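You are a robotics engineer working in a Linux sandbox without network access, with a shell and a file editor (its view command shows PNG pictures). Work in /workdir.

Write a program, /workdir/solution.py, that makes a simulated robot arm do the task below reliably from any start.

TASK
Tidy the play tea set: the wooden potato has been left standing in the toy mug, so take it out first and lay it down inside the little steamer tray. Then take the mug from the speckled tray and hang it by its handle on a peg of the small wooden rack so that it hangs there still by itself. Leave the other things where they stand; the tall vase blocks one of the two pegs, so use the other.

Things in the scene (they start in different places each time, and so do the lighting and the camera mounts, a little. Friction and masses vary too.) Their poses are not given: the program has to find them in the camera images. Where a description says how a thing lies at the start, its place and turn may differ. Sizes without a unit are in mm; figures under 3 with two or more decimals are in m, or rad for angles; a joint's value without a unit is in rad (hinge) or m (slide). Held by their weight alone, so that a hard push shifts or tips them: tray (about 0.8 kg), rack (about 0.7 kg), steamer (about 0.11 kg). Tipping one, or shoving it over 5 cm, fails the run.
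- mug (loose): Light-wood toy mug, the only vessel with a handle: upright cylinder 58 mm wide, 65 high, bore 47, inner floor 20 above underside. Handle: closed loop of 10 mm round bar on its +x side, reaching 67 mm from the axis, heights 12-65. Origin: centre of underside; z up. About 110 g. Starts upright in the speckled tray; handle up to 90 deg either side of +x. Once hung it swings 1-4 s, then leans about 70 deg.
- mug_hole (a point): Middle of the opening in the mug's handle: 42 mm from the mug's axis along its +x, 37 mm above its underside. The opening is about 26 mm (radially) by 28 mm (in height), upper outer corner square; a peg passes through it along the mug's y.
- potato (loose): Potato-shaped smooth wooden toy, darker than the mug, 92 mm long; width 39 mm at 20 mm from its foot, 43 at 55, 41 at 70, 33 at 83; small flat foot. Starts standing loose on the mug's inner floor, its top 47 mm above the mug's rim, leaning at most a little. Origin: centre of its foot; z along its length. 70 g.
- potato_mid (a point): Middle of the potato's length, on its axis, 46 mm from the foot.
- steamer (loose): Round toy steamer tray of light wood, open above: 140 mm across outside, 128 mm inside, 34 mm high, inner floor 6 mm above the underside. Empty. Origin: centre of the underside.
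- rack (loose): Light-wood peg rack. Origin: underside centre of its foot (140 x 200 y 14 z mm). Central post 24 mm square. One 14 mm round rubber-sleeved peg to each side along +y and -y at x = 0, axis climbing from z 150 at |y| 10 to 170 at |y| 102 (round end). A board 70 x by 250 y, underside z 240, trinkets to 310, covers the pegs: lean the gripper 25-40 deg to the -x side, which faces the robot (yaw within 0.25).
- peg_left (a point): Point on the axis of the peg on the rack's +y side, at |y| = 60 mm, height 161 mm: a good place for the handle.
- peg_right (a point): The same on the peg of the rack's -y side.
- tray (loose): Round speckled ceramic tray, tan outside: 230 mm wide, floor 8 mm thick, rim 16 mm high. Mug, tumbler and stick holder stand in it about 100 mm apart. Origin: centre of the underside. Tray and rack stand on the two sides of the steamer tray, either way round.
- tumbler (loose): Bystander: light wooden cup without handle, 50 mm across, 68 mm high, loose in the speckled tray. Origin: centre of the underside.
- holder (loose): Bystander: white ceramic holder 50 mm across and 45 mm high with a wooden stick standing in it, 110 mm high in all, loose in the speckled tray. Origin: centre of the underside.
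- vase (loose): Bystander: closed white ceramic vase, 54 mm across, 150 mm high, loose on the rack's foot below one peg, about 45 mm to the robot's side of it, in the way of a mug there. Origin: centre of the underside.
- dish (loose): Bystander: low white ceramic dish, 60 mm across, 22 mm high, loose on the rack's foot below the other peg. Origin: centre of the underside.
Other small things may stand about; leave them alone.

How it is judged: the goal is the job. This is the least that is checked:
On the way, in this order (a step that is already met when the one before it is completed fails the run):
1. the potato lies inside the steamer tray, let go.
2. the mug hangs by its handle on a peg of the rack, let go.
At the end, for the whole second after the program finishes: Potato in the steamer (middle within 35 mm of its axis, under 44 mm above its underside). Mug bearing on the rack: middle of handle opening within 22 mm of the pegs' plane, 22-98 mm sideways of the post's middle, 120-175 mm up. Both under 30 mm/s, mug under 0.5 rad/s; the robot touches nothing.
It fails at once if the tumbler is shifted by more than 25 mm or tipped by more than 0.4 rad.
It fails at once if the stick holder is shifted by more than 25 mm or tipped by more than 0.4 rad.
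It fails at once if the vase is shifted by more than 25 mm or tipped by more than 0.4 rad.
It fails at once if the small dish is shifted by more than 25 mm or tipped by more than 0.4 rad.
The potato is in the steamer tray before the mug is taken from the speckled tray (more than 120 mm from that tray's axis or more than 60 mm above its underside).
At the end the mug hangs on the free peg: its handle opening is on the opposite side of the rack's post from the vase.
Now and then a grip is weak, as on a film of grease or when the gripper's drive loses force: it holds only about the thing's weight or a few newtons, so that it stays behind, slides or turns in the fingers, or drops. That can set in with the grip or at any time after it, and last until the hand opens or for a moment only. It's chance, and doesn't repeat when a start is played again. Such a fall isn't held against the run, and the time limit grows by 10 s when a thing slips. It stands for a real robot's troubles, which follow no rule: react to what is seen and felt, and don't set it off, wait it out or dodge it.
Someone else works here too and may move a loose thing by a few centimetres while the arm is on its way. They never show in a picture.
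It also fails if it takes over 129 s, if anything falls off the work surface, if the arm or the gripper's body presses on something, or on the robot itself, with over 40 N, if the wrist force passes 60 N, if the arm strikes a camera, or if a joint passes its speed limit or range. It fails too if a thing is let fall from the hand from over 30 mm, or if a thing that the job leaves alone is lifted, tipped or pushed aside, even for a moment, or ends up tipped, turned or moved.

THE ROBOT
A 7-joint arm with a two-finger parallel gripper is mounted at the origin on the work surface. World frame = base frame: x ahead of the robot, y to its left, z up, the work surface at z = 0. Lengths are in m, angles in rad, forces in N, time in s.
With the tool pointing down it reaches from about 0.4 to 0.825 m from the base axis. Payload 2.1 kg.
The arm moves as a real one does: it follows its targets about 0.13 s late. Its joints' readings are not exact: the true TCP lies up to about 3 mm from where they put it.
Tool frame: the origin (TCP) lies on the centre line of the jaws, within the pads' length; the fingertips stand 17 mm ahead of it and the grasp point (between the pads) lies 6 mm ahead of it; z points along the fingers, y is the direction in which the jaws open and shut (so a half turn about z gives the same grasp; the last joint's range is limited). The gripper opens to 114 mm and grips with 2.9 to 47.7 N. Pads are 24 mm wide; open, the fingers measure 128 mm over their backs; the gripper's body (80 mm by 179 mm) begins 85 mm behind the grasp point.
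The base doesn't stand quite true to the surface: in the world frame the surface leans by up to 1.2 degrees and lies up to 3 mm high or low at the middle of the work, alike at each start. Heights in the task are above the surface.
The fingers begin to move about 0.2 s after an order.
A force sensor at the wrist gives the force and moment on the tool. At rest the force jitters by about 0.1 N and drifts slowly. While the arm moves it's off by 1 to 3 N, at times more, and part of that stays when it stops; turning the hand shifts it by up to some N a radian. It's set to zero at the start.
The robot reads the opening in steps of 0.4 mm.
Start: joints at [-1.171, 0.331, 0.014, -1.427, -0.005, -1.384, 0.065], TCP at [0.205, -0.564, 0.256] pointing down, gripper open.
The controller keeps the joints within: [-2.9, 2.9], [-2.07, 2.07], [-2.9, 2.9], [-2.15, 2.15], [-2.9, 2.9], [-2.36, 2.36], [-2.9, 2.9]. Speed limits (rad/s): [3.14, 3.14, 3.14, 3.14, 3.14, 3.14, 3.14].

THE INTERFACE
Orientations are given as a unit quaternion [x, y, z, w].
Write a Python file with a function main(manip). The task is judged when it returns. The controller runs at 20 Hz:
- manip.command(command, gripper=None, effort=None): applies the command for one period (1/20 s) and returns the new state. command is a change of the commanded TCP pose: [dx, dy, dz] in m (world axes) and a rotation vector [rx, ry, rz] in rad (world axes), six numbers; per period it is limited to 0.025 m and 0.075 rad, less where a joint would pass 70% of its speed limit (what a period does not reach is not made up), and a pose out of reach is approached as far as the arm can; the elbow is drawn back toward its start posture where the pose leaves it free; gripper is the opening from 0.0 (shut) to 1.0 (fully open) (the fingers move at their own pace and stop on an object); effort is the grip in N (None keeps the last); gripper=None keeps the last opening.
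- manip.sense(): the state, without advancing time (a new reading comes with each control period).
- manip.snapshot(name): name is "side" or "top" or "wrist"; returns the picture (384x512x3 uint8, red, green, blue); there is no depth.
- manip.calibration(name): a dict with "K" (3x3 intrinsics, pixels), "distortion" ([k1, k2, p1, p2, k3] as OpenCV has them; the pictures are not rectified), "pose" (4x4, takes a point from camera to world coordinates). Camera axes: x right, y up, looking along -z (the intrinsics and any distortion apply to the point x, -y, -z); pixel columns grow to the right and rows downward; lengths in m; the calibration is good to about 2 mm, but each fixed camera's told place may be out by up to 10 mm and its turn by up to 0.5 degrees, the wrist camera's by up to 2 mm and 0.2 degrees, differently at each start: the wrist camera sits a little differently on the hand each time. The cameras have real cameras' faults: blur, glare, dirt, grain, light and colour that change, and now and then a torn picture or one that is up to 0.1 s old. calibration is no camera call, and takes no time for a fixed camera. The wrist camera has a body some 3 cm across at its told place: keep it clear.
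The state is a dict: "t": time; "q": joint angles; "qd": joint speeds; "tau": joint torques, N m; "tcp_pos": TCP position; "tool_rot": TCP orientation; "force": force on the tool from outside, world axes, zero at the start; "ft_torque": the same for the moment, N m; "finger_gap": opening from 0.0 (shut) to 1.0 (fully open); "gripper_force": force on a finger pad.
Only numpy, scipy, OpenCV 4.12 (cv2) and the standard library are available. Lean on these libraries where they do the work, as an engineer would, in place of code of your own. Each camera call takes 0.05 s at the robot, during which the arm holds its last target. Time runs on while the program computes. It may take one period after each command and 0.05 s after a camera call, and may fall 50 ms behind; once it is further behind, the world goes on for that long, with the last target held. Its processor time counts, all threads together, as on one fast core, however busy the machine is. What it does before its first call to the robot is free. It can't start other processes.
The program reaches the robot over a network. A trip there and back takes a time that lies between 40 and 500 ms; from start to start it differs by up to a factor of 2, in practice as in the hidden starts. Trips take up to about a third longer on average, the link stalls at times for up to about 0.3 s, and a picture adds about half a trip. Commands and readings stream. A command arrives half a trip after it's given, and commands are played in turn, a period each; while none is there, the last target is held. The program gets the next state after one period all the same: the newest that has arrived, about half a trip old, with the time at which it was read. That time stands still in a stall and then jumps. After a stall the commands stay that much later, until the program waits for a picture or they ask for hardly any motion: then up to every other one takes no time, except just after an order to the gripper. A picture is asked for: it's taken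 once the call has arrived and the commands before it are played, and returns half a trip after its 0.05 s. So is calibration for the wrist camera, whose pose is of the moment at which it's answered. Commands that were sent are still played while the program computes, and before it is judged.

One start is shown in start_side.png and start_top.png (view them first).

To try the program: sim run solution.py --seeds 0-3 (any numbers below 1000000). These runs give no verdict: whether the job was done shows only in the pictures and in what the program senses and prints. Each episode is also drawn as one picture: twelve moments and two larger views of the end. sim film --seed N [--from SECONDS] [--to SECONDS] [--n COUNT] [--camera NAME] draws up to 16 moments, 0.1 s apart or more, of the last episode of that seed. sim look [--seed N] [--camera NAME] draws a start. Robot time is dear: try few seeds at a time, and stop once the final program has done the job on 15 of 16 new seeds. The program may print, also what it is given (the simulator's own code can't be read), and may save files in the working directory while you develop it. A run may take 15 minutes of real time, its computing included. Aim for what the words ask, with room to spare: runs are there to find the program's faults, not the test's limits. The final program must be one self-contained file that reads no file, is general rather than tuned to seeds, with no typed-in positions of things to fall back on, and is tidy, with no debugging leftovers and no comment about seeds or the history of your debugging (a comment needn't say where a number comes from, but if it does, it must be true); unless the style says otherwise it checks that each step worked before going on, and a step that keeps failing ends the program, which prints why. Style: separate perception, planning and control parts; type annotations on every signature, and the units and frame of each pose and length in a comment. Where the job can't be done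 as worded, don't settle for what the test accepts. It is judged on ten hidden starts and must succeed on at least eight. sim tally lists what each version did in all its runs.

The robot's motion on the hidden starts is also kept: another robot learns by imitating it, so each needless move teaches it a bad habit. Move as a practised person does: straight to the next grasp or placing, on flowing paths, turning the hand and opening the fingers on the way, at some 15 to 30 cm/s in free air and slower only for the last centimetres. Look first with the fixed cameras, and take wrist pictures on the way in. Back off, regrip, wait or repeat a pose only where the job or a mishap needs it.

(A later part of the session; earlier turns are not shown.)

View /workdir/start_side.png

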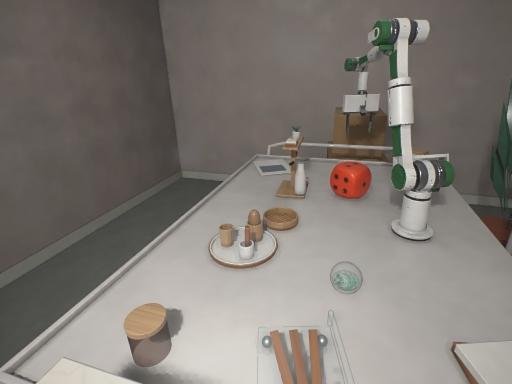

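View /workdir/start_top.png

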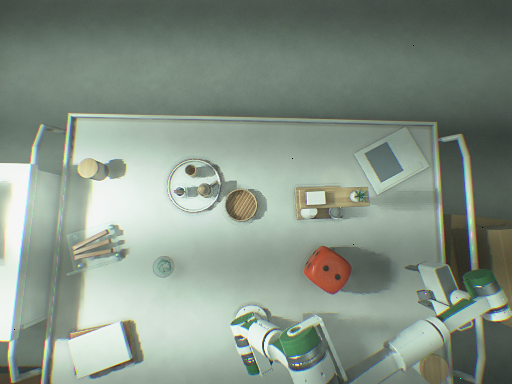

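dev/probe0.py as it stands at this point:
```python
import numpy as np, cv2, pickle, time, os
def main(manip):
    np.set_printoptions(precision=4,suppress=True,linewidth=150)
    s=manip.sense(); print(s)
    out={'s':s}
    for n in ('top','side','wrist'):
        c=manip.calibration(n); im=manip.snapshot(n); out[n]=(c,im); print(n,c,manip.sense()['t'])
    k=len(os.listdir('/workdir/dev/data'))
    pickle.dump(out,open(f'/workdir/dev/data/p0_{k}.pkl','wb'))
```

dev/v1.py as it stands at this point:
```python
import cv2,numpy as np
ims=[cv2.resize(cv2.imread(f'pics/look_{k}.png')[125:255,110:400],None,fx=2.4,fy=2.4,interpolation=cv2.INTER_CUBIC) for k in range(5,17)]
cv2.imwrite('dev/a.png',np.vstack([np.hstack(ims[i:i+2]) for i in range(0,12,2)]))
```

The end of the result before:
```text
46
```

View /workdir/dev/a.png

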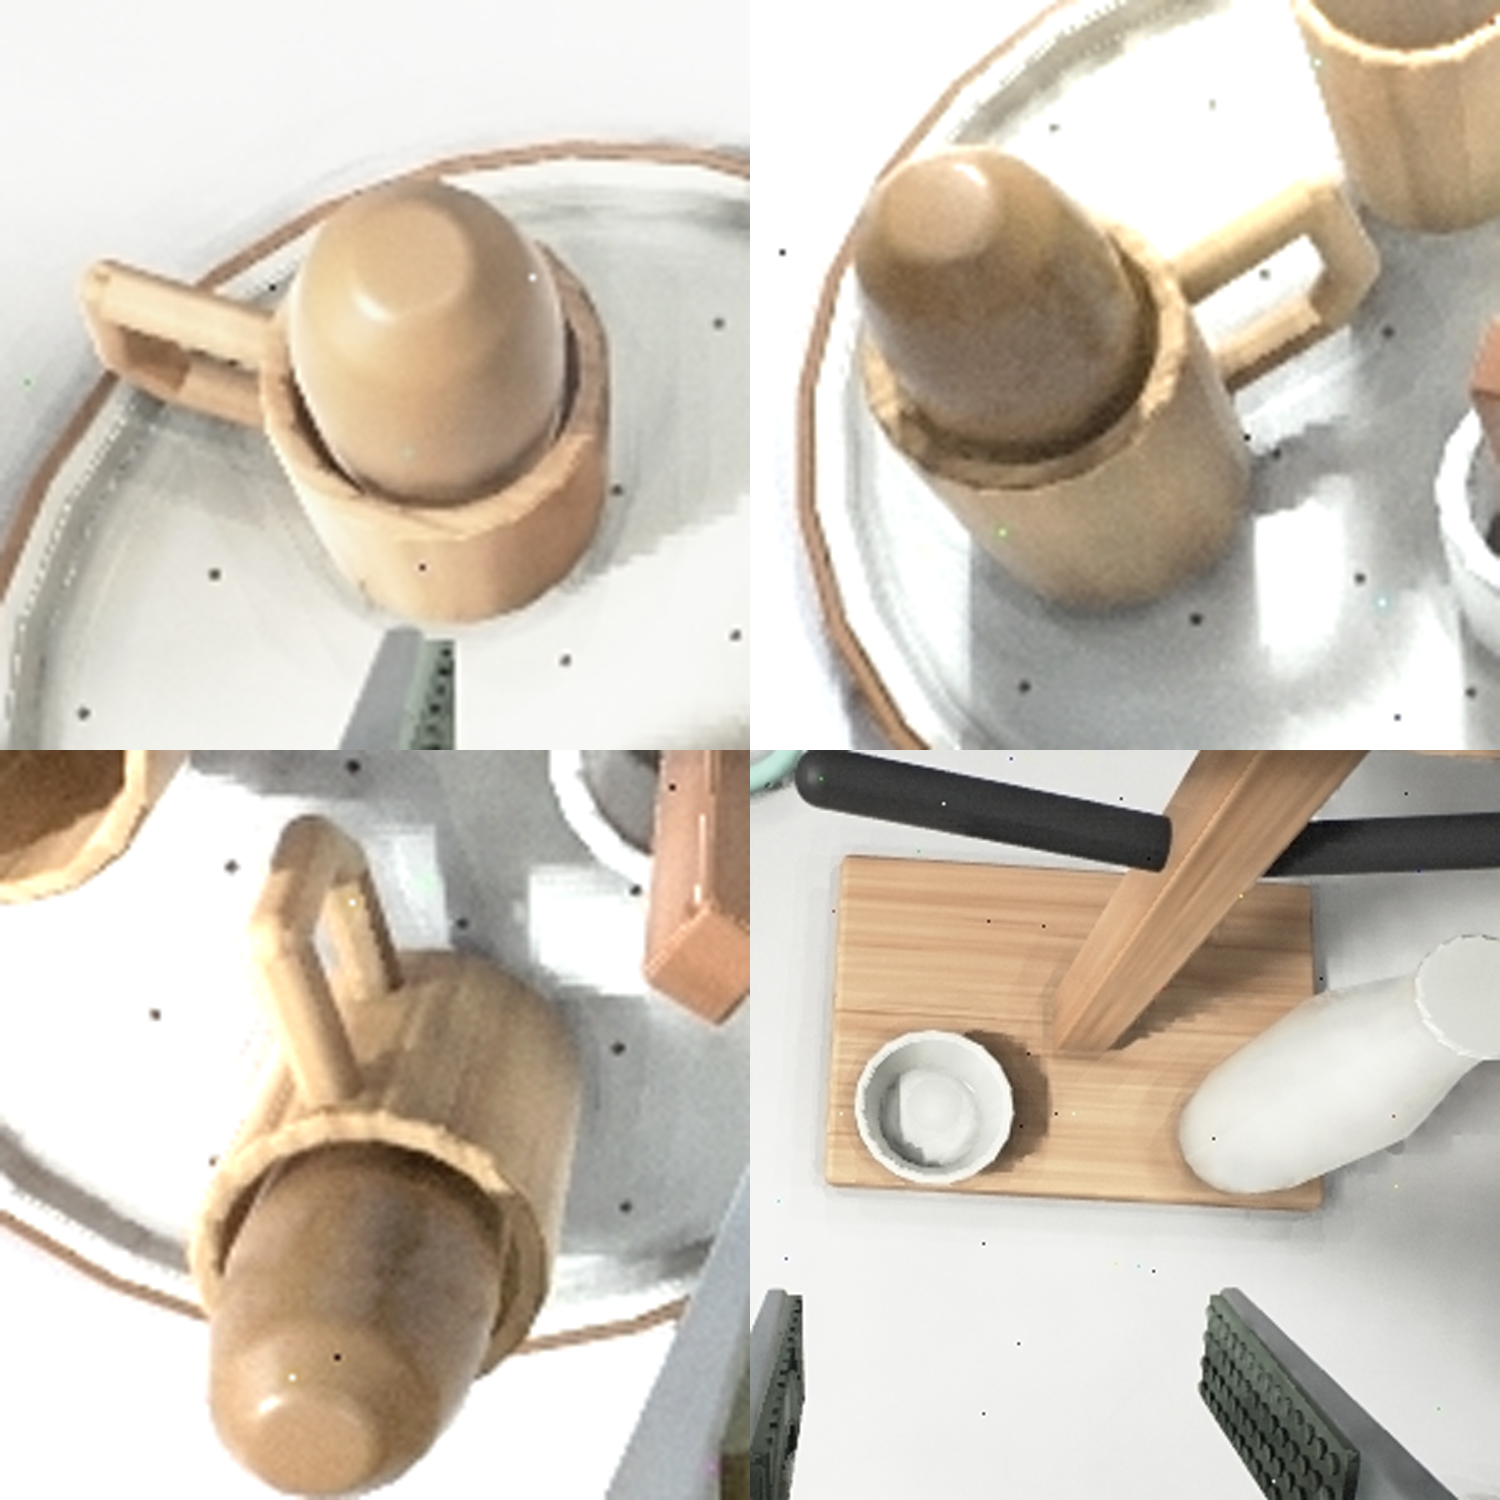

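```bash
mkdir -p /workdir/dev/parts; cd /workdir/dev/parts; cat > 0_head.py <<'E'
"""Tidy the play tea set: lay the potato in the steamer, then hang the mug on the free peg.

Parts, in order: geometry and shapes, perception, planning, control, the job.

Units: lengths in m, angles in rad, times in s, forces in N, picture places in pixels.
A pose is a 4x4 matrix that takes points from a thing's own frame to the world frame (the
robot's base frame), unless its comment names another frame. The hand's pose is that of the
tool frame: origin at the TCP, z along the fingers, y along the jaws, camera on the +x side.
"""
from __future__ import annotations

import itertools
from dataclasses import dataclass, field
from typing import Any, Callable, Iterable, Sequence

import cv2
import numpy as np
from scipy.ndimage import gaussian_filter1d, uniform_filter1d
from scipy.spatial.transform import Rotation, Slerp

Array = np.ndarray
cv2.setNumThreads(1)


class JobFailed(Exception):
    """A step could not be done; the message says why."""


# ======================================================================================
# Geometry and shapes
# ======================================================================================

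X, Y, Z = np.eye(3)

# The work surface in the world frame: z = a + b x + c y (m).
SURFACE = (0.0, 0.0, 0.0)


def unit(v: Array) -> Array:
    return v / np.maximum(np.linalg.norm(v, axis=-1, keepdims=True), 1e-12)


def wrap(angle: float) -> float:
    return float((angle + np.pi) % (2 * np.pi) - np.pi)


def shift(x: float, y: float, z: float) -> Array:
    """Pose of a pure translation (m)."""
    pose = np.eye(4)
    pose[:3, 3] = x, y, z
    return pose


def turn(rotvec: Array) -> Array:
    """Pose of a pure rotation (rotation vector, rad)."""
    pose = np.eye(4)
    pose[:3, :3] = Rotation.from_rotvec(rotvec).as_matrix()
    return pose


def apply(pose: Array, points: Array) -> Array:
    """Points (..., 3; m) taken through a pose."""
    return points @ pose[:3, :3].T + pose[:3, 3]


def inverse(pose: Array) -> Array:
    return np.linalg.inv(pose)


def heading(pose: Array) -> float:
    """World azimuth (rad) of a pose's x axis."""
    return float(np.arctan2(pose[1, 0], pose[0, 0]))


def surface_height(x: Any, y: Any) -> Any:
    """World z (m) of the work surface at world x, y (m; numbers or arrays)."""
    return SURFACE[0] + SURFACE[1] * x + SURFACE[2] * y


def standing(x: float, y: float, height: float = 0.0, yaw: float = 0.0) -> Array:
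    """Pose of a thing upright at world x, y with its origin `height` above the surface."""
    lean = turn(np.array([SURFACE[2], -SURFACE[1], 0.0]))
    return shift(x, y, surface_height(x, y) + height) @ lean @ turn(yaw * Z)


def no_points() -> Array:
    return np.zeros((0, 6))


@dataclass
class Shape:
    """A rigid thing in its own frame (m). Shapes add up to their union."""
    solids: list[Callable[[Array], Array]] = field(default_factory=list)  # signed distances
    skin: Array = field(default_factory=no_points)      # curved faces: point, outward normal
    creases: Array = field(default_factory=no_points)   # sharp edges: point, tangent
    wood: Array = field(default_factory=no_points)      # wood-coloured faces: point, normal

    def __add__(self, other: Shape) -> Shape:
        return Shape(self.solids + other.solids, np.vstack([self.skin, other.skin]),
                     np.vstack([self.creases, other.creases]), np.vstack([self.wood, other.wood]))

    def distance(self, points: Array) -> Array:
        """Signed distance (m) of points in the shape's frame from its surface."""
        return np.min([solid(points) for solid in self.solids], axis=0)


Placed = tuple[Shape, Array]  # a shape and its pose


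def circle(radius: float, z: float, step: float = 0.004) -> Array:
    """Crease points of a circle about the z axis, `step` (m) apart."""
    a = np.linspace(0, 2 * np.pi, int(2 * np.pi * radius / step), endpoint=False)
    c, s = np.cos(a), np.sin(a)
    return np.column_stack([radius * c, radius * s, z + 0 * a, -s, c, 0 * a])


def revolve(profile: Array, step: float, around: int) -> Array:
    """Points and normals of the surface that an (r, z) polyline (m) sweeps about the z axis."""
    along = np.r_[0, np.cumsum(np.linalg.norm(np.diff(profile, axis=0), axis=1))]
    at = np.linspace(0, along[-1], max(2, round(along[-1] / step) + 1))
    r, z = (np.interp(at, along, profile[:, k]) for k in (0, 1))
    normal = unit(np.column_stack([np.gradient(z), -np.gradient(r)]))
    a = np.linspace(0, 2 * np.pi, around, endpoint=False)[:, None]
    c, s = np.cos(a), np.sin(a)
    return np.stack([r * c, r * s, z + 0 * c, normal[:, 0] * c, normal[:, 0] * s,
                     normal[:, 1] + 0 * c], axis=-1).reshape(-1, 6)


def corner_distance(*excess: Array) -> Array:
    """Signed distance from a solid, given how far a point is beyond each of its square faces."""
    return (np.sqrt(sum(np.maximum(e, 0) ** 2 for e in excess))
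            + np.minimum(np.maximum.reduce(excess), 0))


def cup(radius: float, height: float, bore: float, floor: float, wooden: bool,
        step: float = 0.004) -> Shape:
    """Open cylinder on z = 0: outer radius, height, inner radius and floor height (m)."""
    def solid(p: Array) -> Array:
        r, z = np.hypot(p[..., 0], p[..., 1]), p[..., 2]
        outer = corner_distance(r - radius, np.abs(z - height / 2) - height / 2)
        return np.maximum(outer, np.minimum(bore - r, z - floor))

    wall = np.array([[radius, 0.003], [radius, height - 0.003]])
    inside = np.array([[bore, height - 0.003], [bore, floor], [bore / 3, floor]])
    wood = np.vstack([revolve(wall, 3 * step, 16), revolve(inside, 4 * step, 10)])
    rims = [circle(radius, 0, step), circle(radius, height, step), circle(bore, height, 2 * step)]
    return Shape([solid], revolve(wall, step, 60), np.vstack(rims), wood if wooden else no_points())


def lathe(profile: Sequence[tuple[float, float]], wooden: bool) -> Shape:
    """Closed round body from its (r, z) outline (m), bottom to top."""
    outline = np.array(profile)
    low, high = outline[0, 1], outline[-1, 1]

    def solid(p: Array) -> Array:
        r, z = np.hypot(p[..., 0], p[..., 1]), p[..., 2]
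        return corner_distance(r - np.interp(z, outline[:, 1], outline[:, 0]),
                               np.maximum(low - z, z - high))

    ends = np.vstack([circle(*outline[0]), circle(*outline[-1])])
    return Shape([solid], revolve(outline, 0.002, 60), ends,
                 revolve(outline, 0.012, 10) if wooden else no_points())


def bar(start: Sequence[float], end: Sequence[float], radius: float, wooden: bool) -> Shape:
    """Round bar between two points (m), its far end rounded."""
    a, span = np.array(start), np.subtract(end, start)
    length = float(np.linalg.norm(span))

    def solid(p: Array) -> Array:
        along = np.clip((p - a) @ span / length ** 2, 0, 1)
        return np.linalg.norm(p - a - along[..., None] * span, axis=-1) - radius

    rotation = Rotation.align_vectors([span], [Z])[0].as_matrix()

    def moved(points: Array) -> Array:
        return np.hstack([points[:, :3] @ rotation.T + a, points[:, 3:] @ rotation.T])

    shaft = np.array([[radius, 0], [radius, length]])
    arc = np.linspace(0, 1.5, 8)
    cap = np.column_stack([radius * np.cos(arc), length + radius * np.sin(arc)])
    skin = np.vstack([revolve(shaft, 0.002, 48), revolve(cap, 0.001, 24)])
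    return Shape([solid], moved(skin), no_points(),
                 moved(revolve(shaft, 0.004, 8)) if wooden else no_points())


def box(low: Sequence[float], high: Sequence[float], wooden: bool, step: float = 0.006) -> Shape:
    """Box between two corners (m), square to the axes."""
    centre, half = np.add(low, high) / 2, np.subtract(high, low) / 2

    def solid(p: Array) -> Array:
        return corner_distance(*np.moveaxis(np.abs(p - centre) - half, -1, 0))

    def spaced(axis: int, gap: float) -> Array:
        count = max(1, round(2 * half[axis] / gap))
        return ((np.arange(count) + 0.5) / count * 2 - 1) * half[axis]

    edges, faces = [], []
    for i, j, k in ((0, 1, 2), (1, 2, 0), (2, 0, 1)):
        ei, ej, ek = np.eye(3)[[i, j, k]]
        for sj, sk in itertools.product((-1, 1), repeat=2):
            corner = centre + sj * half[j] * ej + sk * half[k] * ek
            edges += [np.r_[corner + t * ei, ei] for t in spaced(i, step)]
        for si, u, v in itertools.product((-1, 1), spaced(j, 4 * step), spaced(k, 4 * step)):
            faces.append(np.r_[centre + si * half[i] * ei + u * ej + v * ek, si * ei])
    return Shape([solid], no_points(), np.array(edges), np.array(faces) if wooden else no_points())


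def bulk(shape: Shape) -> Shape:
    """The shape as something that hides and blocks, without edges to look for."""
    return Shape(shape.solids)


# The things, each in its own frame as the task describes it (m).
TRAY_FLOOR, STEAMER_FLOOR, MUG_FLOOR, RACK_FOOT = 0.008, 0.006, 0.020, 0.014
MUG_WIDTH, MUG_HEIGHT = 0.058, 0.065
POTATO_WIDTH = 0.043
MUG_HOLE = np.array([0.042, 0.0, 0.037])
POTATO_MID = np.array([0.0, 0.0, 0.046])
PEG_RADIUS, PEG_END = 0.007, 0.102
HANDLE_LINE = [(0.027, 0, 0.060), (0.061, 0, 0.060), (0.062, 0, 0.028), (0.050, 0, 0.017),
               (0.027, 0, 0.017)]


def peg_point(side: int, reach: float) -> Array:
    """Point of a peg's axis in the rack's frame (m): side +1 or -1 along y, at |y| = reach."""
    return np.array([0.0, side * reach, 0.150 + (reach - 0.010) * 0.020 / 0.092])


TRAY = cup(0.115, 0.016, 0.107, TRAY_FLOOR, False, 0.008)
STEAMER = cup(0.070, 0.034, 0.064, STEAMER_FLOOR, True, 0.006)
TUMBLER = cup(0.025, 0.068, 0.021, 0.008, True)
HOLDER = cup(0.025, 0.045, 0.020, 0.006, False)
DISH = cup(0.030, 0.022, 0.027, 0.004, False)
VASE = lathe([(0.022, 0), (0.027, 0.02), (0.027, 0.09), (0.014, 0.13), (0.015, 0.15)], False)
POTATO = lathe([(0.008, 0), (0.0145, 0.006), (0.0195, 0.020), (0.0213, 0.038), (0.0215, 0.055),
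                (0.0205, 0.070), (0.0165, 0.083), (0.012, 0.0895), (0.008, 0.092)], True)
HANDLE = sum((bar(a, b, 0.005, True) for a, b in zip(HANDLE_LINE, HANDLE_LINE[1:])), Shape())
MUG = cup(MUG_WIDTH / 2, MUG_HEIGHT, 0.0235, MUG_FLOOR, True) + HANDLE
PEGS = {side: bar(peg_point(side, 0.010), peg_point(side, PEG_END), PEG_RADIUS, False)
        for side in (-1, 1)}
RACK = (box((-0.070, -0.100, 0), (0.070, 0.100, RACK_FOOT), True)
        + box((-0.012, -0.012, RACK_FOOT), (0.012, 0.012, 0.240), True, 0.010)
        + box((-0.035, -0.125, 0.240), (0.035, 0.125, 0.252), True)
        + PEGS[-1] + PEGS[1])
E
cat > 1_percep.py <<'E'


# ======================================================================================
# Perception: known shapes are searched for in pictures, then fitted to the edges there
# ======================================================================================

DIRECTIONS = 8  # edge directions that the coarse search tells apart


@dataclass
class Camera:
    matrix: Array      # 3x3 intrinsics, pixels
    distortion: Array  # as OpenCV has them
    pose: Array        # camera to world; the camera looks along its -z, y up

    def project(self, points: Array) -> Array:
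        """Places in the rectified picture (..., 2; pixels) of world points (..., 3; m)."""
        to_pixels = self.matrix @ np.diag([1.0, -1.0, -1.0]) @ inverse(self.pose)[:3]
        h = points @ to_pixels[:, :3].T + to_pixels[:, 3]
        return h[..., :2] / np.maximum(h[..., 2:], 1e-3)


class View:
    """A rectified picture, as the maps that searching and fitting read."""

    def __init__(self, picture: Array, camera: Camera, despeckle: bool) -> None:
        self.camera = camera
        if despeckle:
            picture = cv2.medianBlur(picture, 3)
        self.picture = cv2.undistort(picture, camera.matrix, camera.distortion)
        rgb = cv2.GaussianBlur(self.picture.astype(np.float32), (0, 0), 0.7) + 6.0
        red, green, blue = cv2.split(rgb)
        total = red + green + blue
        # Wood is orange, whereas most of any picture is grey under the light of the day.
        warmth = (red - blue) / total
        yellow = (green - blue) / total
        grey = warmth < np.percentile(warmth[::4, ::4], 40)
        warmth = np.minimum(warmth - np.median(warmth[grey]), 4 * (yellow - np.median(yellow[grey])))
        self.wood = np.clip((warmth - 0.04) / 0.06, 0, 1)
        self.shades = cv2.merge([np.log(total), 2.5 * np.clip(warmth, -0.05, 0.2)])
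        self.dx = cv2.Sobel(self.shades, cv2.CV_32F, 1, 0, scale=1 / 8)
        self.dy = cv2.Sobel(self.shades, cv2.CV_32F, 0, 1, scale=1 / 8)
        grain = float(np.median((self.dx[::3, ::3] ** 2 + self.dy[::3, ::3] ** 2).sum(axis=2)))
        self.faint = 0.03 ** 2 + 6 * grain  # squared gradient of an edge that counts half
        self._edge_maps: dict[int, Array] = {}

    def edge_maps(self, slack: int) -> Array:
        """Per direction, how clear an edge (0..1) lies within `slack` pixels of each pixel."""
        if slack not in self._edge_maps:
            xx, yy, xy = (np.add(*cv2.split(product)) for product in
                          (self.dx * self.dx, self.dy * self.dy, self.dx * self.dy))
            clarity = 1 / (xx + yy + self.faint)
            disc = cv2.getStructuringElement(cv2.MORPH_ELLIPSE, (2 * slack + 1,) * 2)
            maps = []
            for angle in np.arange(DIRECTIONS) * 2 * np.pi / DIRECTIONS:
                across = ((xx - yy) * float(np.cos(angle)) + 2 * xy * float(np.sin(angle))) * clarity
                near = cv2.dilate(np.maximum(across, 0) ** 2, disc)
                maps.append(cv2.blur(near, (slack // 2 * 2 + 1,) * 2))
            self._edge_maps[slack] = np.array(maps)
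        return self._edge_maps[slack]

    def contains(self, pixels: Array, border: float = 3.0) -> Array:
        height, width = self.wood.shape
        u, v = pixels[..., 0], pixels[..., 1]
        return (u > border) & (u < width - 1 - border) & (v > border) & (v < height - 1 - border)

    def index(self, pixels: Array) -> tuple[Array, Array]:
        """Rows and columns of the nearest pixels."""
        height, width = self.wood.shape
        return (np.clip(pixels[..., 1] + 0.5, 0, height - 1).astype(int),
                np.clip(pixels[..., 0] + 0.5, 0, width - 1).astype(int))


def in_sight(points: Array, eye: Array, things: Iterable[Placed]) -> Array:
    """Which world points no thing hides from the world point `eye`."""
    rays = eye - points
    length = np.linalg.norm(rays, axis=1, keepdims=True)
    steps = np.r_[np.arange(0.002, 0.03, 0.003), np.arange(0.03, min(length.max(), 0.34), 0.007)]
    samples = points[:, None] + (rays / length)[:, None] * np.minimum(steps, length)[..., None]
    clear = np.ones(len(points), bool)
    for shape, pose in things:
        local = apply(inverse(pose), samples[clear]).astype(np.float32)
        clear[clear] = shape.distance(local).min(axis=1, initial=1.0) > -0.0004
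    return clear


def thinned(rows: Array, count: int) -> Array:
    return rows[np.linspace(0, len(rows) - 1, min(count, len(rows))).astype(int)]


def outline(shape: Shape, pose: Array, eye: Array, others: Sequence[Placed], count: int) -> Array:
    """Edges of a shape that show from `eye`: points and tangents in the shape's frame."""
    sight = unit(apply(inverse(pose), eye) - shape.skin[:, :3])
    grazing = np.abs(np.sum(sight * shape.skin[:, 3:], axis=1)) < 0.06
    rim = np.hstack([shape.skin[grazing, :3], unit(np.cross(shape.skin[grazing, 3:], sight[grazing]))])
    edges = thinned(np.vstack([rim, shape.creases]), 2 * count)
    return thinned(edges[in_sight(apply(pose, edges[:, :3]), eye, [(shape, pose), *others])], count)


def wood_spots(shape: Shape, pose: Array, eye: Array, others: Sequence[Placed], count: int) -> Array:
    """Points in the shape's frame that should look like wood from `eye`."""
    sight = unit(apply(inverse(pose), eye) - shape.wood[:, :3])
    spots = thinned(shape.wood[np.sum(sight * shape.wood[:, 3:], axis=1) > 0.3, :3], 2 * count)
    if len(spots):
        spots = spots[in_sight(apply(pose, spots), eye, [(shape, pose), *others])]
    return thinned(spots, count)


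def likeness(view: View, shape: Shape, pose: Array, offsets: Array, slack: int,
             others: Sequence[Placed] = (), count: int = 80) -> Array:
    """How well (0..1) a picture shows a shape at `pose` moved by each of `offsets` (world, m)."""
    camera = view.camera
    eye = camera.pose[:3, 3]
    edges = outline(shape, pose, eye, others, count)
    if len(edges) < 8:
        return np.zeros(len(offsets))
    points = apply(pose, edges[:, :3])
    along = camera.project(apply(pose, edges[:, :3] + 0.001 * edges[:, 3:])) - camera.project(points)
    direction = np.round(np.arctan2(along[:, 0], -along[:, 1]) / np.pi * DIRECTIONS).astype(int)

    def mean_over(sample: Callable[[Array, Array], Array], world: Array) -> Array:
        pixels = camera.project(world + offsets[:, None])
        seen = view.contains(pixels)
        total = np.sum(sample(*view.index(pixels)) * seen, axis=1)
        return total / np.maximum(seen.sum(axis=1), 0.5 * len(world))

    maps = view.edge_maps(slack)
    score = mean_over(lambda row, col: maps[direction % DIRECTIONS, row, col], points)
    spots = wood_spots(shape, pose, eye, others, count // 2)
    if len(spots):
        score *= mean_over(lambda row, col: view.wood[row, col], apply(pose, spots))
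    return score


def grid(reach_x: float, reach_y: float, step: float) -> Array:
    """World offsets (m) along the work surface that fill an ellipse with these half axes."""
    x, y = np.meshgrid(*(np.arange(-round(r / step), round(r / step) + 1) * step
                         for r in (reach_x, reach_y)))
    keep = (x / reach_x) ** 2 + (y / reach_y) ** 2 <= 1.1
    return np.column_stack([x[keep], y[keep], SURFACE[1] * x[keep] + SURFACE[2] * y[keep]])


def search(view: View, shape: Shape, poses: Iterable[Array], offsets: Array, slack: int,
           others: Sequence[Placed] = (), keep: int = 1) -> list[Array]:
    """The likeliest poses among `poses`, each tried at every one of `offsets` (world, m)."""
    found = []
    for pose in poses:
        scores = likeness(view, shape, pose, offsets, slack, others)
        best = int(np.argmax(scores))
        found.append((scores[best], shift(*offsets[best]) @ pose))
    return [pose for _, pose in sorted(found, key=lambda item: -item[0])[:keep]]


@dataclass
class Sighting:
    pose: Array
    score: float  # likeness of the picture to the shape at that pose, 0..1


def fit(view: View, shape: Shape, start: Array, spread: Sequence[float],
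        others: Sequence[Placed] = (), capture: float = 6.0, pivot: Array = np.zeros(3),
        count: int = 220) -> Sighting:
    """Move a shape from `start` until its edges lie on the picture's edges.

    `spread` is how far the pose may be out: along (m) and about (rad) the shape's own axes
    through `pivot` (shape's frame, m). Edges are sought within `capture` pixels.
    """
    camera, scale = view.camera, np.array(spread)

    def pose_at(x: Array) -> Array:
        return start @ shift(*(pivot + x[:3] * scale[:3])) @ turn(x[3:] * scale[3:]) @ shift(*-pivot)

    x = np.zeros(6)
    for widths in (np.geomspace(capture, 1.5, 6), np.geomspace(2.0, 0.9, 6)):
        pose = pose_at(x)
        edges = outline(shape, pose, camera.pose[:3, 3], others, count)
        edges = edges[view.contains(camera.project(apply(pose, edges[:, :3])))]
        if len(edges) < 12:
            return Sighting(start, 0.0)
        pixels = camera.project(apply(pose, edges[:, :3]))
        along = unit(camera.project(apply(pose, edges[:, :3] + 0.001 * edges[:, 3:])) - pixels)
        normal = np.column_stack([-along[:, 1], along[:, 0]])
        jacobian = np.column_stack([
            np.sum((camera.project(apply(pose_at(x + d), edges[:, :3])) - pixels) * normal, axis=1)
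            for d in 0.01 * np.eye(6)]) / 0.01
        # Edge strength along each point's normal, smoothed a little along the edge.
        reach = np.arange(-2.5 * widths[0] - 1, 2.5 * widths[0] + 1.01, 0.5)
        line = pixels[:, None] + normal[:, None] * reach[:, None]
        shades = sum(cv2.remap(view.shades, (line + side * along[:, None]).astype(np.float32), None,
                               cv2.INTER_LINEAR, borderMode=cv2.BORDER_REPLICATE)
                     for side in (-1, 0, 1)) / 3
        power = np.sum(np.gradient(shades, 0.5, axis=1) ** 2, axis=2)
        crest = power / (np.maximum(cv2.dilate(power, np.ones((1, 7), np.uint8)), 1e-9))
        strength = power / (power + view.faint) * crest ** 3
        x0 = x.copy()
        for width in np.repeat(widths, 2):
            expected = jacobian @ (x - x0)
            pull = strength * np.exp(-0.5 * ((reach - expected[:, None]) / width) ** 2)
            mass = pull.sum(axis=1) + 1e-9
            weight = mass / (mass + 0.7) * 0.3 / width
            weighted = jacobian.T * weight
            x = np.linalg.solve(weighted @ jacobian + np.eye(6),
                                weighted @ (pull @ reach / mass + jacobian @ x0))
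    pose = pose_at(x)
    return Sighting(pose, float(likeness(view, shape, pose, np.zeros((1, 3)), 1, others, count)[0]))


def best_fit(view: View, shape: Shape, starts: Iterable[Array], spread: Sequence[float],
             others: Sequence[Placed] = (), capture: float = 6.0,
             pivot: Array = np.zeros(3)) -> Sighting:
    return max((fit(view, shape, start, spread, others, capture, pivot) for start in starts),
               key=lambda sighting: sighting.score)


# How far a thing that stands on a known level may be from a coarse find (m and rad, own axes).
ROUND_SPREAD = (0.01, 0.01, 0.0015, 0, 0, 0)
TURNED_SPREAD = (0.01, 0.01, 0.0015, 0, 0, 0.2)
E
cat > 2_scene.py <<'E'


@dataclass
class Scene:
    """Where the things are believed to be (world poses)."""
    tray: Array
    steamer: Array
    rack: Array
    mug: Array
    potato: Array
    tumbler: Array
    holder: Array
    free_side: int  # side of the rack (+1 or -1 along its y) whose peg the vase leaves free

    def rack_things(self) -> list[Placed]:
        return [(RACK + TRINKETS, self.rack), *ornaments(self.rack, self.free_side)]

    def tray_things(self) -> list[Placed]:
        return [(TRAY, self.tray), (TUMBLER, self.tumbler), (HOLDER + STICK, self.holder)]


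TRINKETS = bulk(box((-0.028, -0.120, 0.252), (0.028, 0.120, 0.310), False))
STICK = bulk(lathe([(0.015, 0.045), (0.032, 0.110)], False))  # the room a leaning stick may take
FULL_MUG = MUG + lathe([(0.0212, MUG_HEIGHT), (0.0215, 0.075), (0.0205, 0.090), (0.0165, 0.103),
                        (0.008, 0.112)], True)
WORK_CENTRE, WORK_REACH = (0.61, 0.0), (0.24, 0.50)  # world x, y: the part of the table in reach


def ornaments(rack: Array, free_side: int) -> list[Placed]:
    """The vase and the dish on the rack's foot."""
    return [(VASE, rack @ shift(-0.045, -0.060 * free_side, RACK_FOOT)),
            (DISH, rack @ shift(-0.036, 0.060 * free_side, RACK_FOOT))]


def on_wood(view: View, point: Array, offsets: Array) -> Array:
    """Those offsets (world, m) that put a world point on wood colour."""
    return offsets[view.wood[view.index(view.camera.project(point + offsets))] > 0.3]


def survey_rack(view: View, tray: Array, steamer: Array) -> Sighting:
    """Find the rack in the top picture; it stands across the steamer from the tray."""
    side = np.sign(steamer[1, 3] - tray[1, 3])
    centre = standing(WORK_CENTRE[0], steamer[1, 3] + side * 0.32)
    offsets = on_wood(view, apply(centre, 0.25 * Z), grid(WORK_REACH[0], 0.22, 0.007))
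    if not len(offsets):
        return Sighting(centre, 0.0)
    poses = [centre @ turn(yaw * Z) for yaw in np.arange(-0.3, 0.31, 0.075)]
    return best_fit(view, RACK, search(view, RACK, poses, offsets, 1, keep=3), TURNED_SPREAD, capture=2)


def find_free_side(view: View, rack: Array) -> tuple[int, float]:
    """The side of the rack without the vase, and by what margin of likeness it wins."""
    def support(side: int) -> float:
        return sum(float(likeness(view, shape, pose, grid(0.012, 0.012, 0.003), 0, [(RACK, rack)]).max())
                   for shape, pose in ornaments(rack, side))

    margin = support(1) - support(-1)
    return (1 if margin > 0 else -1), abs(margin)


def survey(view: View) -> Scene:
    """Find everything in a picture from the top camera."""
    centre, everywhere = standing(*WORK_CENTRE), grid(*WORK_REACH, 0.006)
    found = {}
    for name, shape in (("tray", TRAY), ("steamer", STEAMER)):
        found[name] = best_fit(view, shape, search(view, shape, [centre], everywhere, 1),
                               ROUND_SPREAD, capture=2)
    tray = found["tray"].pose
    found["rack"] = survey_rack(view, tray, found["steamer"].pose)

    floor, places = tray @ shift(0, 0, TRAY_FLOOR), grid(0.085, 0.085, 0.003)
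    turns = [floor @ turn(yaw * Z) for yaw in np.arange(-1.8, 1.81, 0.15)]
    on_mug = on_wood(view, apply(floor, 0.1 * Z), places)
    if not len(on_mug):
        raise JobFailed("nothing of wood shows in the tray")
    found["mug"] = best_fit(view, FULL_MUG, search(view, FULL_MUG, turns, on_mug, 0, keep=3),
                            TURNED_SPREAD, capture=1.5)
    taken = found["mug"].pose
    for name, shape in (("tumbler", TUMBLER), ("holder", HOLDER)):
        places = places[np.linalg.norm(floor[:3, 3] + places - taken[:3, 3], axis=1) > 0.065]
        found[name] = best_fit(view, shape, search(view, shape, [floor], places, 0),
                               ROUND_SPREAD, capture=1.5)
        taken = found[name].pose
    side, margin = find_free_side(view, found["rack"].pose)
    print({k: round(v.score, 2) for k, v in found.items()}, side, round(margin, 2))
    return Scene(potato=found["mug"].pose @ shift(0, 0, MUG_FLOOR), free_side=side,
                 **{name: sighting.pose for name, sighting in found.items()})
E
cd /workdir; cat > dev/build.sh <<'E'
cat /workdir/dev/parts/*.py > /workdir/dev/sol.py
E
cat > dev/util.py <<'E'
import sys,pickle,cv2,numpy as np,time
sys.path.insert(0,'/workdir/dev')
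import sol as S
np.set_printoptions(precision=4,suppress=True,linewidth=170)
def cam(c,pose=None): return S.Camera(c['K'],c['distortion'],c['pose'] if pose is None else pose)
def draw(view,things,k=3,others=(),gain=True):
    im=view.picture[:,:,::-1]
    if gain: im=cv2.convertScaleAbs(im,alpha=max(1,170/np.median(im)))
    im=cv2.resize(im,None,fx=k,fy=k,interpolation=cv2.INTER_CUBIC)
    for i,(sh,p) in enumerate(things):
        e=S.outline(sh,p,view.camera.pose[:3,3],list(others),300)
        for u,v in view.camera.project(S.apply(p,e[:,:3])):
            if abs(u)<2000 and abs(v)<2000: cv2.circle(im,(int((u+.5)*k),int((v+.5)*k)),1 if k>=2.5 else 0,[(255,0,0),(0,160,0),(0,0,255),(255,0,255)][i%4],-1)
    return im
def tile(ims,n,path='/workdir/dev/a.png'):
    ims=list(ims)
    while len(ims)%n: ims.append(ims[0]*0)
    cv2.imwrite(path,np.vstack([np.hstack(ims[i:i+n]) for i in range(0,len(ims),n)]))
E
cat > dev/t_top.py <<'E'
from util import *
c=pickle.load(open('dev/data/p0_0.pkl','rb'))['top'][0]
ims=[];L=[]
for k in range(5,45):
    im=cv2.imread(f'pics/look_{k}.png')[:,:,::-1].copy()
    t=time.process_time(); v=S.View(im,cam(c),False); sc=S.survey(v); L.append(sc)
    print(k-3,round(time.process_time()-t,2),*[np.round(np.r_[p[:2,3],S.heading(p)],2) for p in (sc.tray,sc.steamer,sc.rack,sc.mug)])
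    d=draw(v,[(S.TRAY,sc.tray),(S.STEAMER,sc.steamer),(S.FULL_MUG,sc.mug),(S.RACK,sc.rack),(S.TUMBLER,sc.tumbler),(S.HOLDER,sc.holder),*S.ornaments(sc.rack,sc.free_side)],2)
    ims.append(d[250:480,240:760])
tile(ims[:20],3);tile(ims[20:],3,'/workdir/dev/b.png')
pickle.dump(L,open('dev/data/scenes.pkl','wb'))
E
sh dev/build.sh; python3 dev/t_top.py
```

View /workdir/dev/a.png

```text
{'tray': 0.42, 'steamer': 0.73, 'rack': 0.32, 'mug': 0.49, 'tumbler': 0.21, 'holder': 0.37} -1 0.1
2 1.26 [ 0.61 -0.11  0.  ] [0.56 0.1  0.  ] [ 0.63  0.28 -0.26] [ 0.6  -0.05  0.6 ]
{'tray': 0.58, 'steamer': 0.85, 'rack': 0.41, 'mug': 0.48, 'tumbler': 0.46, 'holder': 0.39} -1 0.07
3 1.13 [0.6  0.25 0.  ] [0.48 0.05 0.  ] [ 0.56 -0.31 -0.01] [ 0.66  0.24 -0.75]
{'tray': 0.67, 'steamer': 0.86, 'rack': 0.5, 'mug': 0.61, 'tumbler': 0.37, 'holder': 0.42} -1 0.14
4 1.19 [ 0.63 -0.29  0.  ] [ 0.57 -0.07  0.  ] [ 0.58  0.17 -0.25] [ 0.59 -0.32  0.69]
{'tray': 0.72, 'steamer': 0.88, 'rack': 0.42, 'mug': 0.5, 'tumbler': 0.56, 'holder': 0.45} 1 0.34
5 1.02 [0.69 0.17 0.  ] [ 0.63 -0.04  0.  ] [ 0.51 -0.31 -0.12] [ 0.64  0.14 -0.58]
{'tray': 0.41, 'steamer': 0.79, 'rack': 0.37, 'mug': 0.43, 'tumbler': 0.4, 'holder': 0.4} -1 0.1
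6 1.19 [ 0.67 -0.1   0.  ] [0.56 0.11 0.  ] [ 0.61  0.31 -0.1 ] [ 0.64 -0.04 -1.11]
{'tray': 0.7, 'steamer': 0.89, 'rack': 0.45, 'mug': 0.62, 'tumbler': 0.19, 'holder': 0.37} 1 0.14
7 1.08 [0.58 0.24 0.  ] [0.48 0.02 0.  ] [ 0.54 -0.25 -0.17] [0.64 0.25 1.34]
{'tray': 0.64, 'steamer': 0.84, 'rack': 0.44, 'mug': 0.53, 'tumbler': 0.61, 'holder': 0.38} -1 0.13
8 1.06 [ 0.56 -0.19  0.  ] [0.49 0.02 0.  ] [0.56 0.23 0.09] [ 0.61 -0.19 -0.71]
{'tray': 0.43, 'steamer': 0.68, 'rack': 0.28, 'mug': 0.41, 'tumbler': 0.37, 'holder': 0.35} 1 0.09
9 0.99 [0.53 0.24 0.  ] [0.43 0.04 0.  ] [ 0.53 -0.26  0.13] [ 0.59  0.27 -0.02]
{'tray': 0.64, 'steamer': 0.85, 'rack': 0.4, 'mug': 0.64, 'tumbler': 0.66, 'holder': 0.35} -1 0.1
10 1.1 [ 0.66 -0.24  0.  ] [ 0.64 -0.02  0.  ] [ 0.63  0.21 -0.24] [ 0.62 -0.2  -0.53]
{'tray': 0.56, 'steamer': 0.81, 'rack': 0.19, 'mug': 0.53, 'tumbler': 0.71, 'holder': 0.48} -1 0.13
11 1.04 [ 0.49 -0.24  0.  ] [ 0.45 -0.05  0.  ] [ 0.58  0.25 -0.25] [ 0.48 -0.18 -0.02]
{'tray': 0.67, 'steamer': 0.83, 'rack': 0.48, 'mug': 0.56, 'tumbler': 0.58, 'holder': 0.6} 1 0.17
12 1.02 [0.52 0.31 0.  ] [0.47 0.08 0.  ] [ 0.62 -0.18 -0.2 ] [ 0.58  0.29 -0.47]
{'tray': 0.41, 'steamer': 0.7, 'rack': 0.32, 'mug': 0.24, 'tumbler': 0.1, 'holder': 0.35} 1 0.15
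13 0.93 [0.53 0.25 0.  ] [0.47 0.03 0.  ] [ 0.63 -0.18 -0.14] [0.5  0.28 0.79]
{'tray': 0.66, 'steamer': 0.82, 'rack': 0.42, 'mug': 0.4, 'tumbler': 0.19, 'holder': 0.63} 1 0.14
14 1.01 [0.57 0.31 0.  ] [0.46 0.1  0.  ] [ 0.54 -0.16  0.09] [ 0.62  0.31 -0.33]
{'tray': 0.73, 'steamer': 0.86, 'rack': 0.45, 'mug': 0.6, 'tumbler': 0.07, 'holder': 0.48} -1 0.01
15 1.03 [ 0.57 -0.13  0.  ] [0.55 0.09 0.  ] [ 0.59  0.3  -0.25] [ 0.63 -0.14 -0.43]
{'tray': 0.48, 'steamer': 0.76, 'rack': 0.37, 'mug': 0.55, 'tumbler': 0.67, 'holder': 0.29} 1 0.27
16 1.14 [0.49 0.25 0.  ] [0.42 0.04 0.  ] [ 0.54 -0.33 -0.05] [0.47 0.2  0.67]
{'tray': 0.63, 'steamer': 0.86, 'rack': 0.55, 'mug': 0.52, 'tumbler': 0.54, 'holder': 0.5} -1 0.23
17 1.05 [ 0.53 -0.2   0.  ] [0.44 0.02 0.  ] [ 0.59  0.21 -0.11] [ 0.59 -0.19  0.15]
{'tray': 0.76, 'steamer': 0.9, 'rack': 0.41, 'mug': 0.58, 'tumbler': 0.13, 'holder': 0.63} 1 0.13
18 1.08 [0.56 0.11 0.  ] [ 0.43 -0.11  0.  ] [ 0.57 -0.25 -0.26] [0.53 0.16 0.61]
{'tray': 0.73, 'steamer': 0.89, 'rack': 0.45, 'mug': 0.71, 'tumbler': 0.08, 'holder': 0.48} -1 0.04
19 1.13 [0.59 0.13 0.  ] [ 0.54 -0.09  0.  ] [ 0.47 -0.28 -0.24] [ 0.57  0.18 -0.08]
{'tray': 0.71, 'steamer': 0.85, 'rack': 0.39, 'mug': 0.64, 'tumbler': 0.55, 'holder': 0.39} -1 0.02
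20 1.07 [0.55 0.31 0.  ] [0.46 0.11 0.  ] [ 0.56 -0.17 -0.  ] [0.5  0.32 1.22]
{'tray': 0.72, 'steamer': 0.88, 'rack': 0.45, 'mug': 0.57, 'tumbler': 0.69, 'holder': 0.36} 1 0.18
21 1.06 [ 0.55 -0.09  0.  ] [0.49 0.1  0.  ] [ 0.56  0.34 -0.2 ] [ 0.6  -0.11 -0.95]
{'tray': 0.66, 'steamer': 0.37, 'rack': 0.03, 'mug': 0.5, 'tumbler': 0.48, 'holder': 0.46} -1 0.0
22 1.13 [0.5  0.31 0.  ] [ 0.63 -0.12  0.  ] [ 0.81 -0.61 -0.02] [0.44 0.35 0.08]
{'tray': 0.73, 'steamer': 0.88, 'rack': 0.42, 'mug': 0.61, 'tumbler': 0.71, 'holder': 0.2} 1 0.02
23 1.01 [ 0.51 -0.08  0.  ] [0.44 0.13 0.  ] [ 0.59  0.29 -0.23] [ 0.47 -0.12 -0.15]
{'tray': 0.72, 'steamer': 0.9, 'rack': 0.42, 'mug': 0.56, 'tumbler': 0.12, 'holder': 0.45} 1 0.37
24 1.03 [0.54 0.13 0.  ] [ 0.48 -0.08  0.  ] [ 0.56 -0.29 -0.04] [ 0.5   0.11 -1.49]
{'tray': 0.47, 'steamer': 0.74, 'rack': 0.34, 'mug': 0.29, 'tumbler': 0.08, 'holder': 0.25} 1 0.13
25 1.08 [ 0.62 -0.14  0.  ] [0.54 0.08 0.  ] [ 0.58  0.29 -0.06] [ 0.6  -0.19  0.37]
{'tray': 0.65, 'steamer': 0.87, 'rack': 0.46, 'mug': 0.66, 'tumbler': 0.41, 'holder': 0.5} 1 0.17
26 1.04 [ 0.54 -0.26  0.  ] [ 0.45 -0.05  0.  ] [0.66 0.14 0.06] [ 0.53 -0.2  -0.29]
{'tray': 0.7, 'steamer': 0.88, 'rack': 0.46, 'mug': 0.54, 'tumbler': 0.65, 'holder': 0.55} 1 0.04
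27 0.95 [0.6  0.27 0.  ] [0.53 0.07 0.  ] [ 0.51 -0.31 -0.13] [0.58 0.33 0.28]
{'tray': 0.7, 'steamer': 0.83, 'rack': 0.5, 'mug': 0.54, 'tumbler': 0.65, 'holder': 0.45} 1 0.26
28 0.9 [ 0.48 -0.13  0.  ] [0.46 0.08 0.  ] [ 0.53  0.31 -0.26] [ 0.53 -0.11 -0.35]
{'tray': 0.6, 'steamer': 0.89, 'rack': 0.45, 'mug': 0.61, 'tumbler': 0.7, 'holder': 0.56} 1 0.17
29 0.8 [ 0.61 -0.3   0.  ] [ 0.53 -0.08  0.  ] [ 0.67  0.13 -0.12] [ 0.58 -0.25  0.67]
{'tray': 0.71, 'steamer': 0.89, 'rack': 0.47, 'mug': 0.63, 'tumbler': 0.45, 'holder': 0.26} -1 0.23
30 1.02 [ 0.53 -0.28  0.  ] [ 0.46 -0.08  0.  ] [0.52 0.33 0.05] [ 0.49 -0.31 -0.1 ]
{'tray': 0.44, 'steamer': 0.68, 'rack': 0.38, 'mug': 0.45, 'tumbler': 0.11, 'holder': 0.4} -1 0.12
31 0.95 [0.58 0.21 0.  ] [0.46 0.01 0.  ] [ 0.6  -0.22 -0.05] [ 0.54  0.17 -0.85]
{'tray': 0.63, 'steamer': 0.82, 'rack': 0.41, 'mug': 0.34, 'tumbler': 0.25, 'holder': 0.65} 1 0.19
32 0.84 [0.55 0.23 0.  ] [0.47 0.01 0.  ] [ 0.55 -0.22 -0.1 ] [ 0.61  0.24 -0.04]
{'tray': 0.69, 'steamer': 0.89, 'rack': 0.47, 'mug': 0.65, 'tumbler': 0.62, 'holder': 0.3} -1 0.1
33 0.78 [0.7  0.13 0.  ] [ 0.6  -0.09  0.  ] [ 0.54 -0.31 -0.17] [0.66 0.09 0.69]
{'tray': 0.7, 'steamer': 0.88, 'rack': 0.43, 'mug': 0.68, 'tumbler': 0.49, 'holder': 0.5} 1 0.23
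34 0.97 [ 0.6  -0.09  0.  ] [0.59 0.12 0.  ] [0.6  0.33 0.02] [ 0.56 -0.05  1.26]
{'tray': 0.71, 'steamer': 0.86, 'rack': 0.43, 'mug': 0.65, 'tumbler': 0.03, 'holder': 0.43} 1 0.25
35 1.16 [0.67 0.15 0.  ] [ 0.63 -0.07  0.  ] [ 0.58 -0.31  0.21] [ 0.63  0.19 -0.7 ]
{'tray': 0.66, 'steamer': 0.86, 'rack': 0.44, 'mug': 0.53, 'tumbler': 0.29, 'holder': 0.55} 1 0.06
36 1.12 [ 0.58 -0.13  0.  ] [0.47 0.09 0.  ] [ 0.66  0.26 -0.09] [ 0.63 -0.11 -0.4 ]
{'tray': 0.54, 'steamer': 0.79, 'rack': 0.42, 'mug': 0.51, 'tumbler': 0.72, 'holder': 0.5} -1 0.03
37 0.72 [0.57 0.27 0.  ] [0.45 0.06 0.  ] [ 0.46 -0.25  0.1 ] [ 0.63  0.25 -0.82]
{'tray': 0.66, 'steamer': 0.86, 'rack': 0.54, 'mug': 0.51, 'tumbler': 0.18, 'holder': 0.07} -1 0.15
38 0.76 [ 0.57 -0.23  0.  ] [ 0.5  -0.01  0.  ] [0.68 0.09 0.02] [ 0.63 -0.23 -0.29]
{'tray': 0.71, 'steamer': 0.61, 'rack': 0.23, 'mug': 0.46, 'tumbler': 0.76, 'holder': 0.67} 1 0.07
39 0.83 [0.52 0.34 0.  ] [0.45 0.14 0.  ] [ 0.53 -0.14 -0.11] [ 0.51  0.4  -0.02]
{'tray': 0.71, 'steamer': 0.89, 'rack': 0.47, 'mug': 0.53, 'tumbler': 0.3, 'holder': 0.29} -1 0.14
40 0.95 [0.6  0.13 0.  ] [ 0.53 -0.09  0.  ] [ 0.49 -0.3  -0.22] [ 0.58  0.19 -0.83]
{'tray': 0.67, 'steamer': 0.74, 'rack': 0.3, 'mug': 0.6, 'tumbler': 0.7, 'holder': 0.44} -1 0.08
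41 1.06 [ 0.54 -0.12  0.  ] [0.48 0.1  0.  ] [0.55 0.33 0.14] [ 0.6  -0.12  1.07]
```

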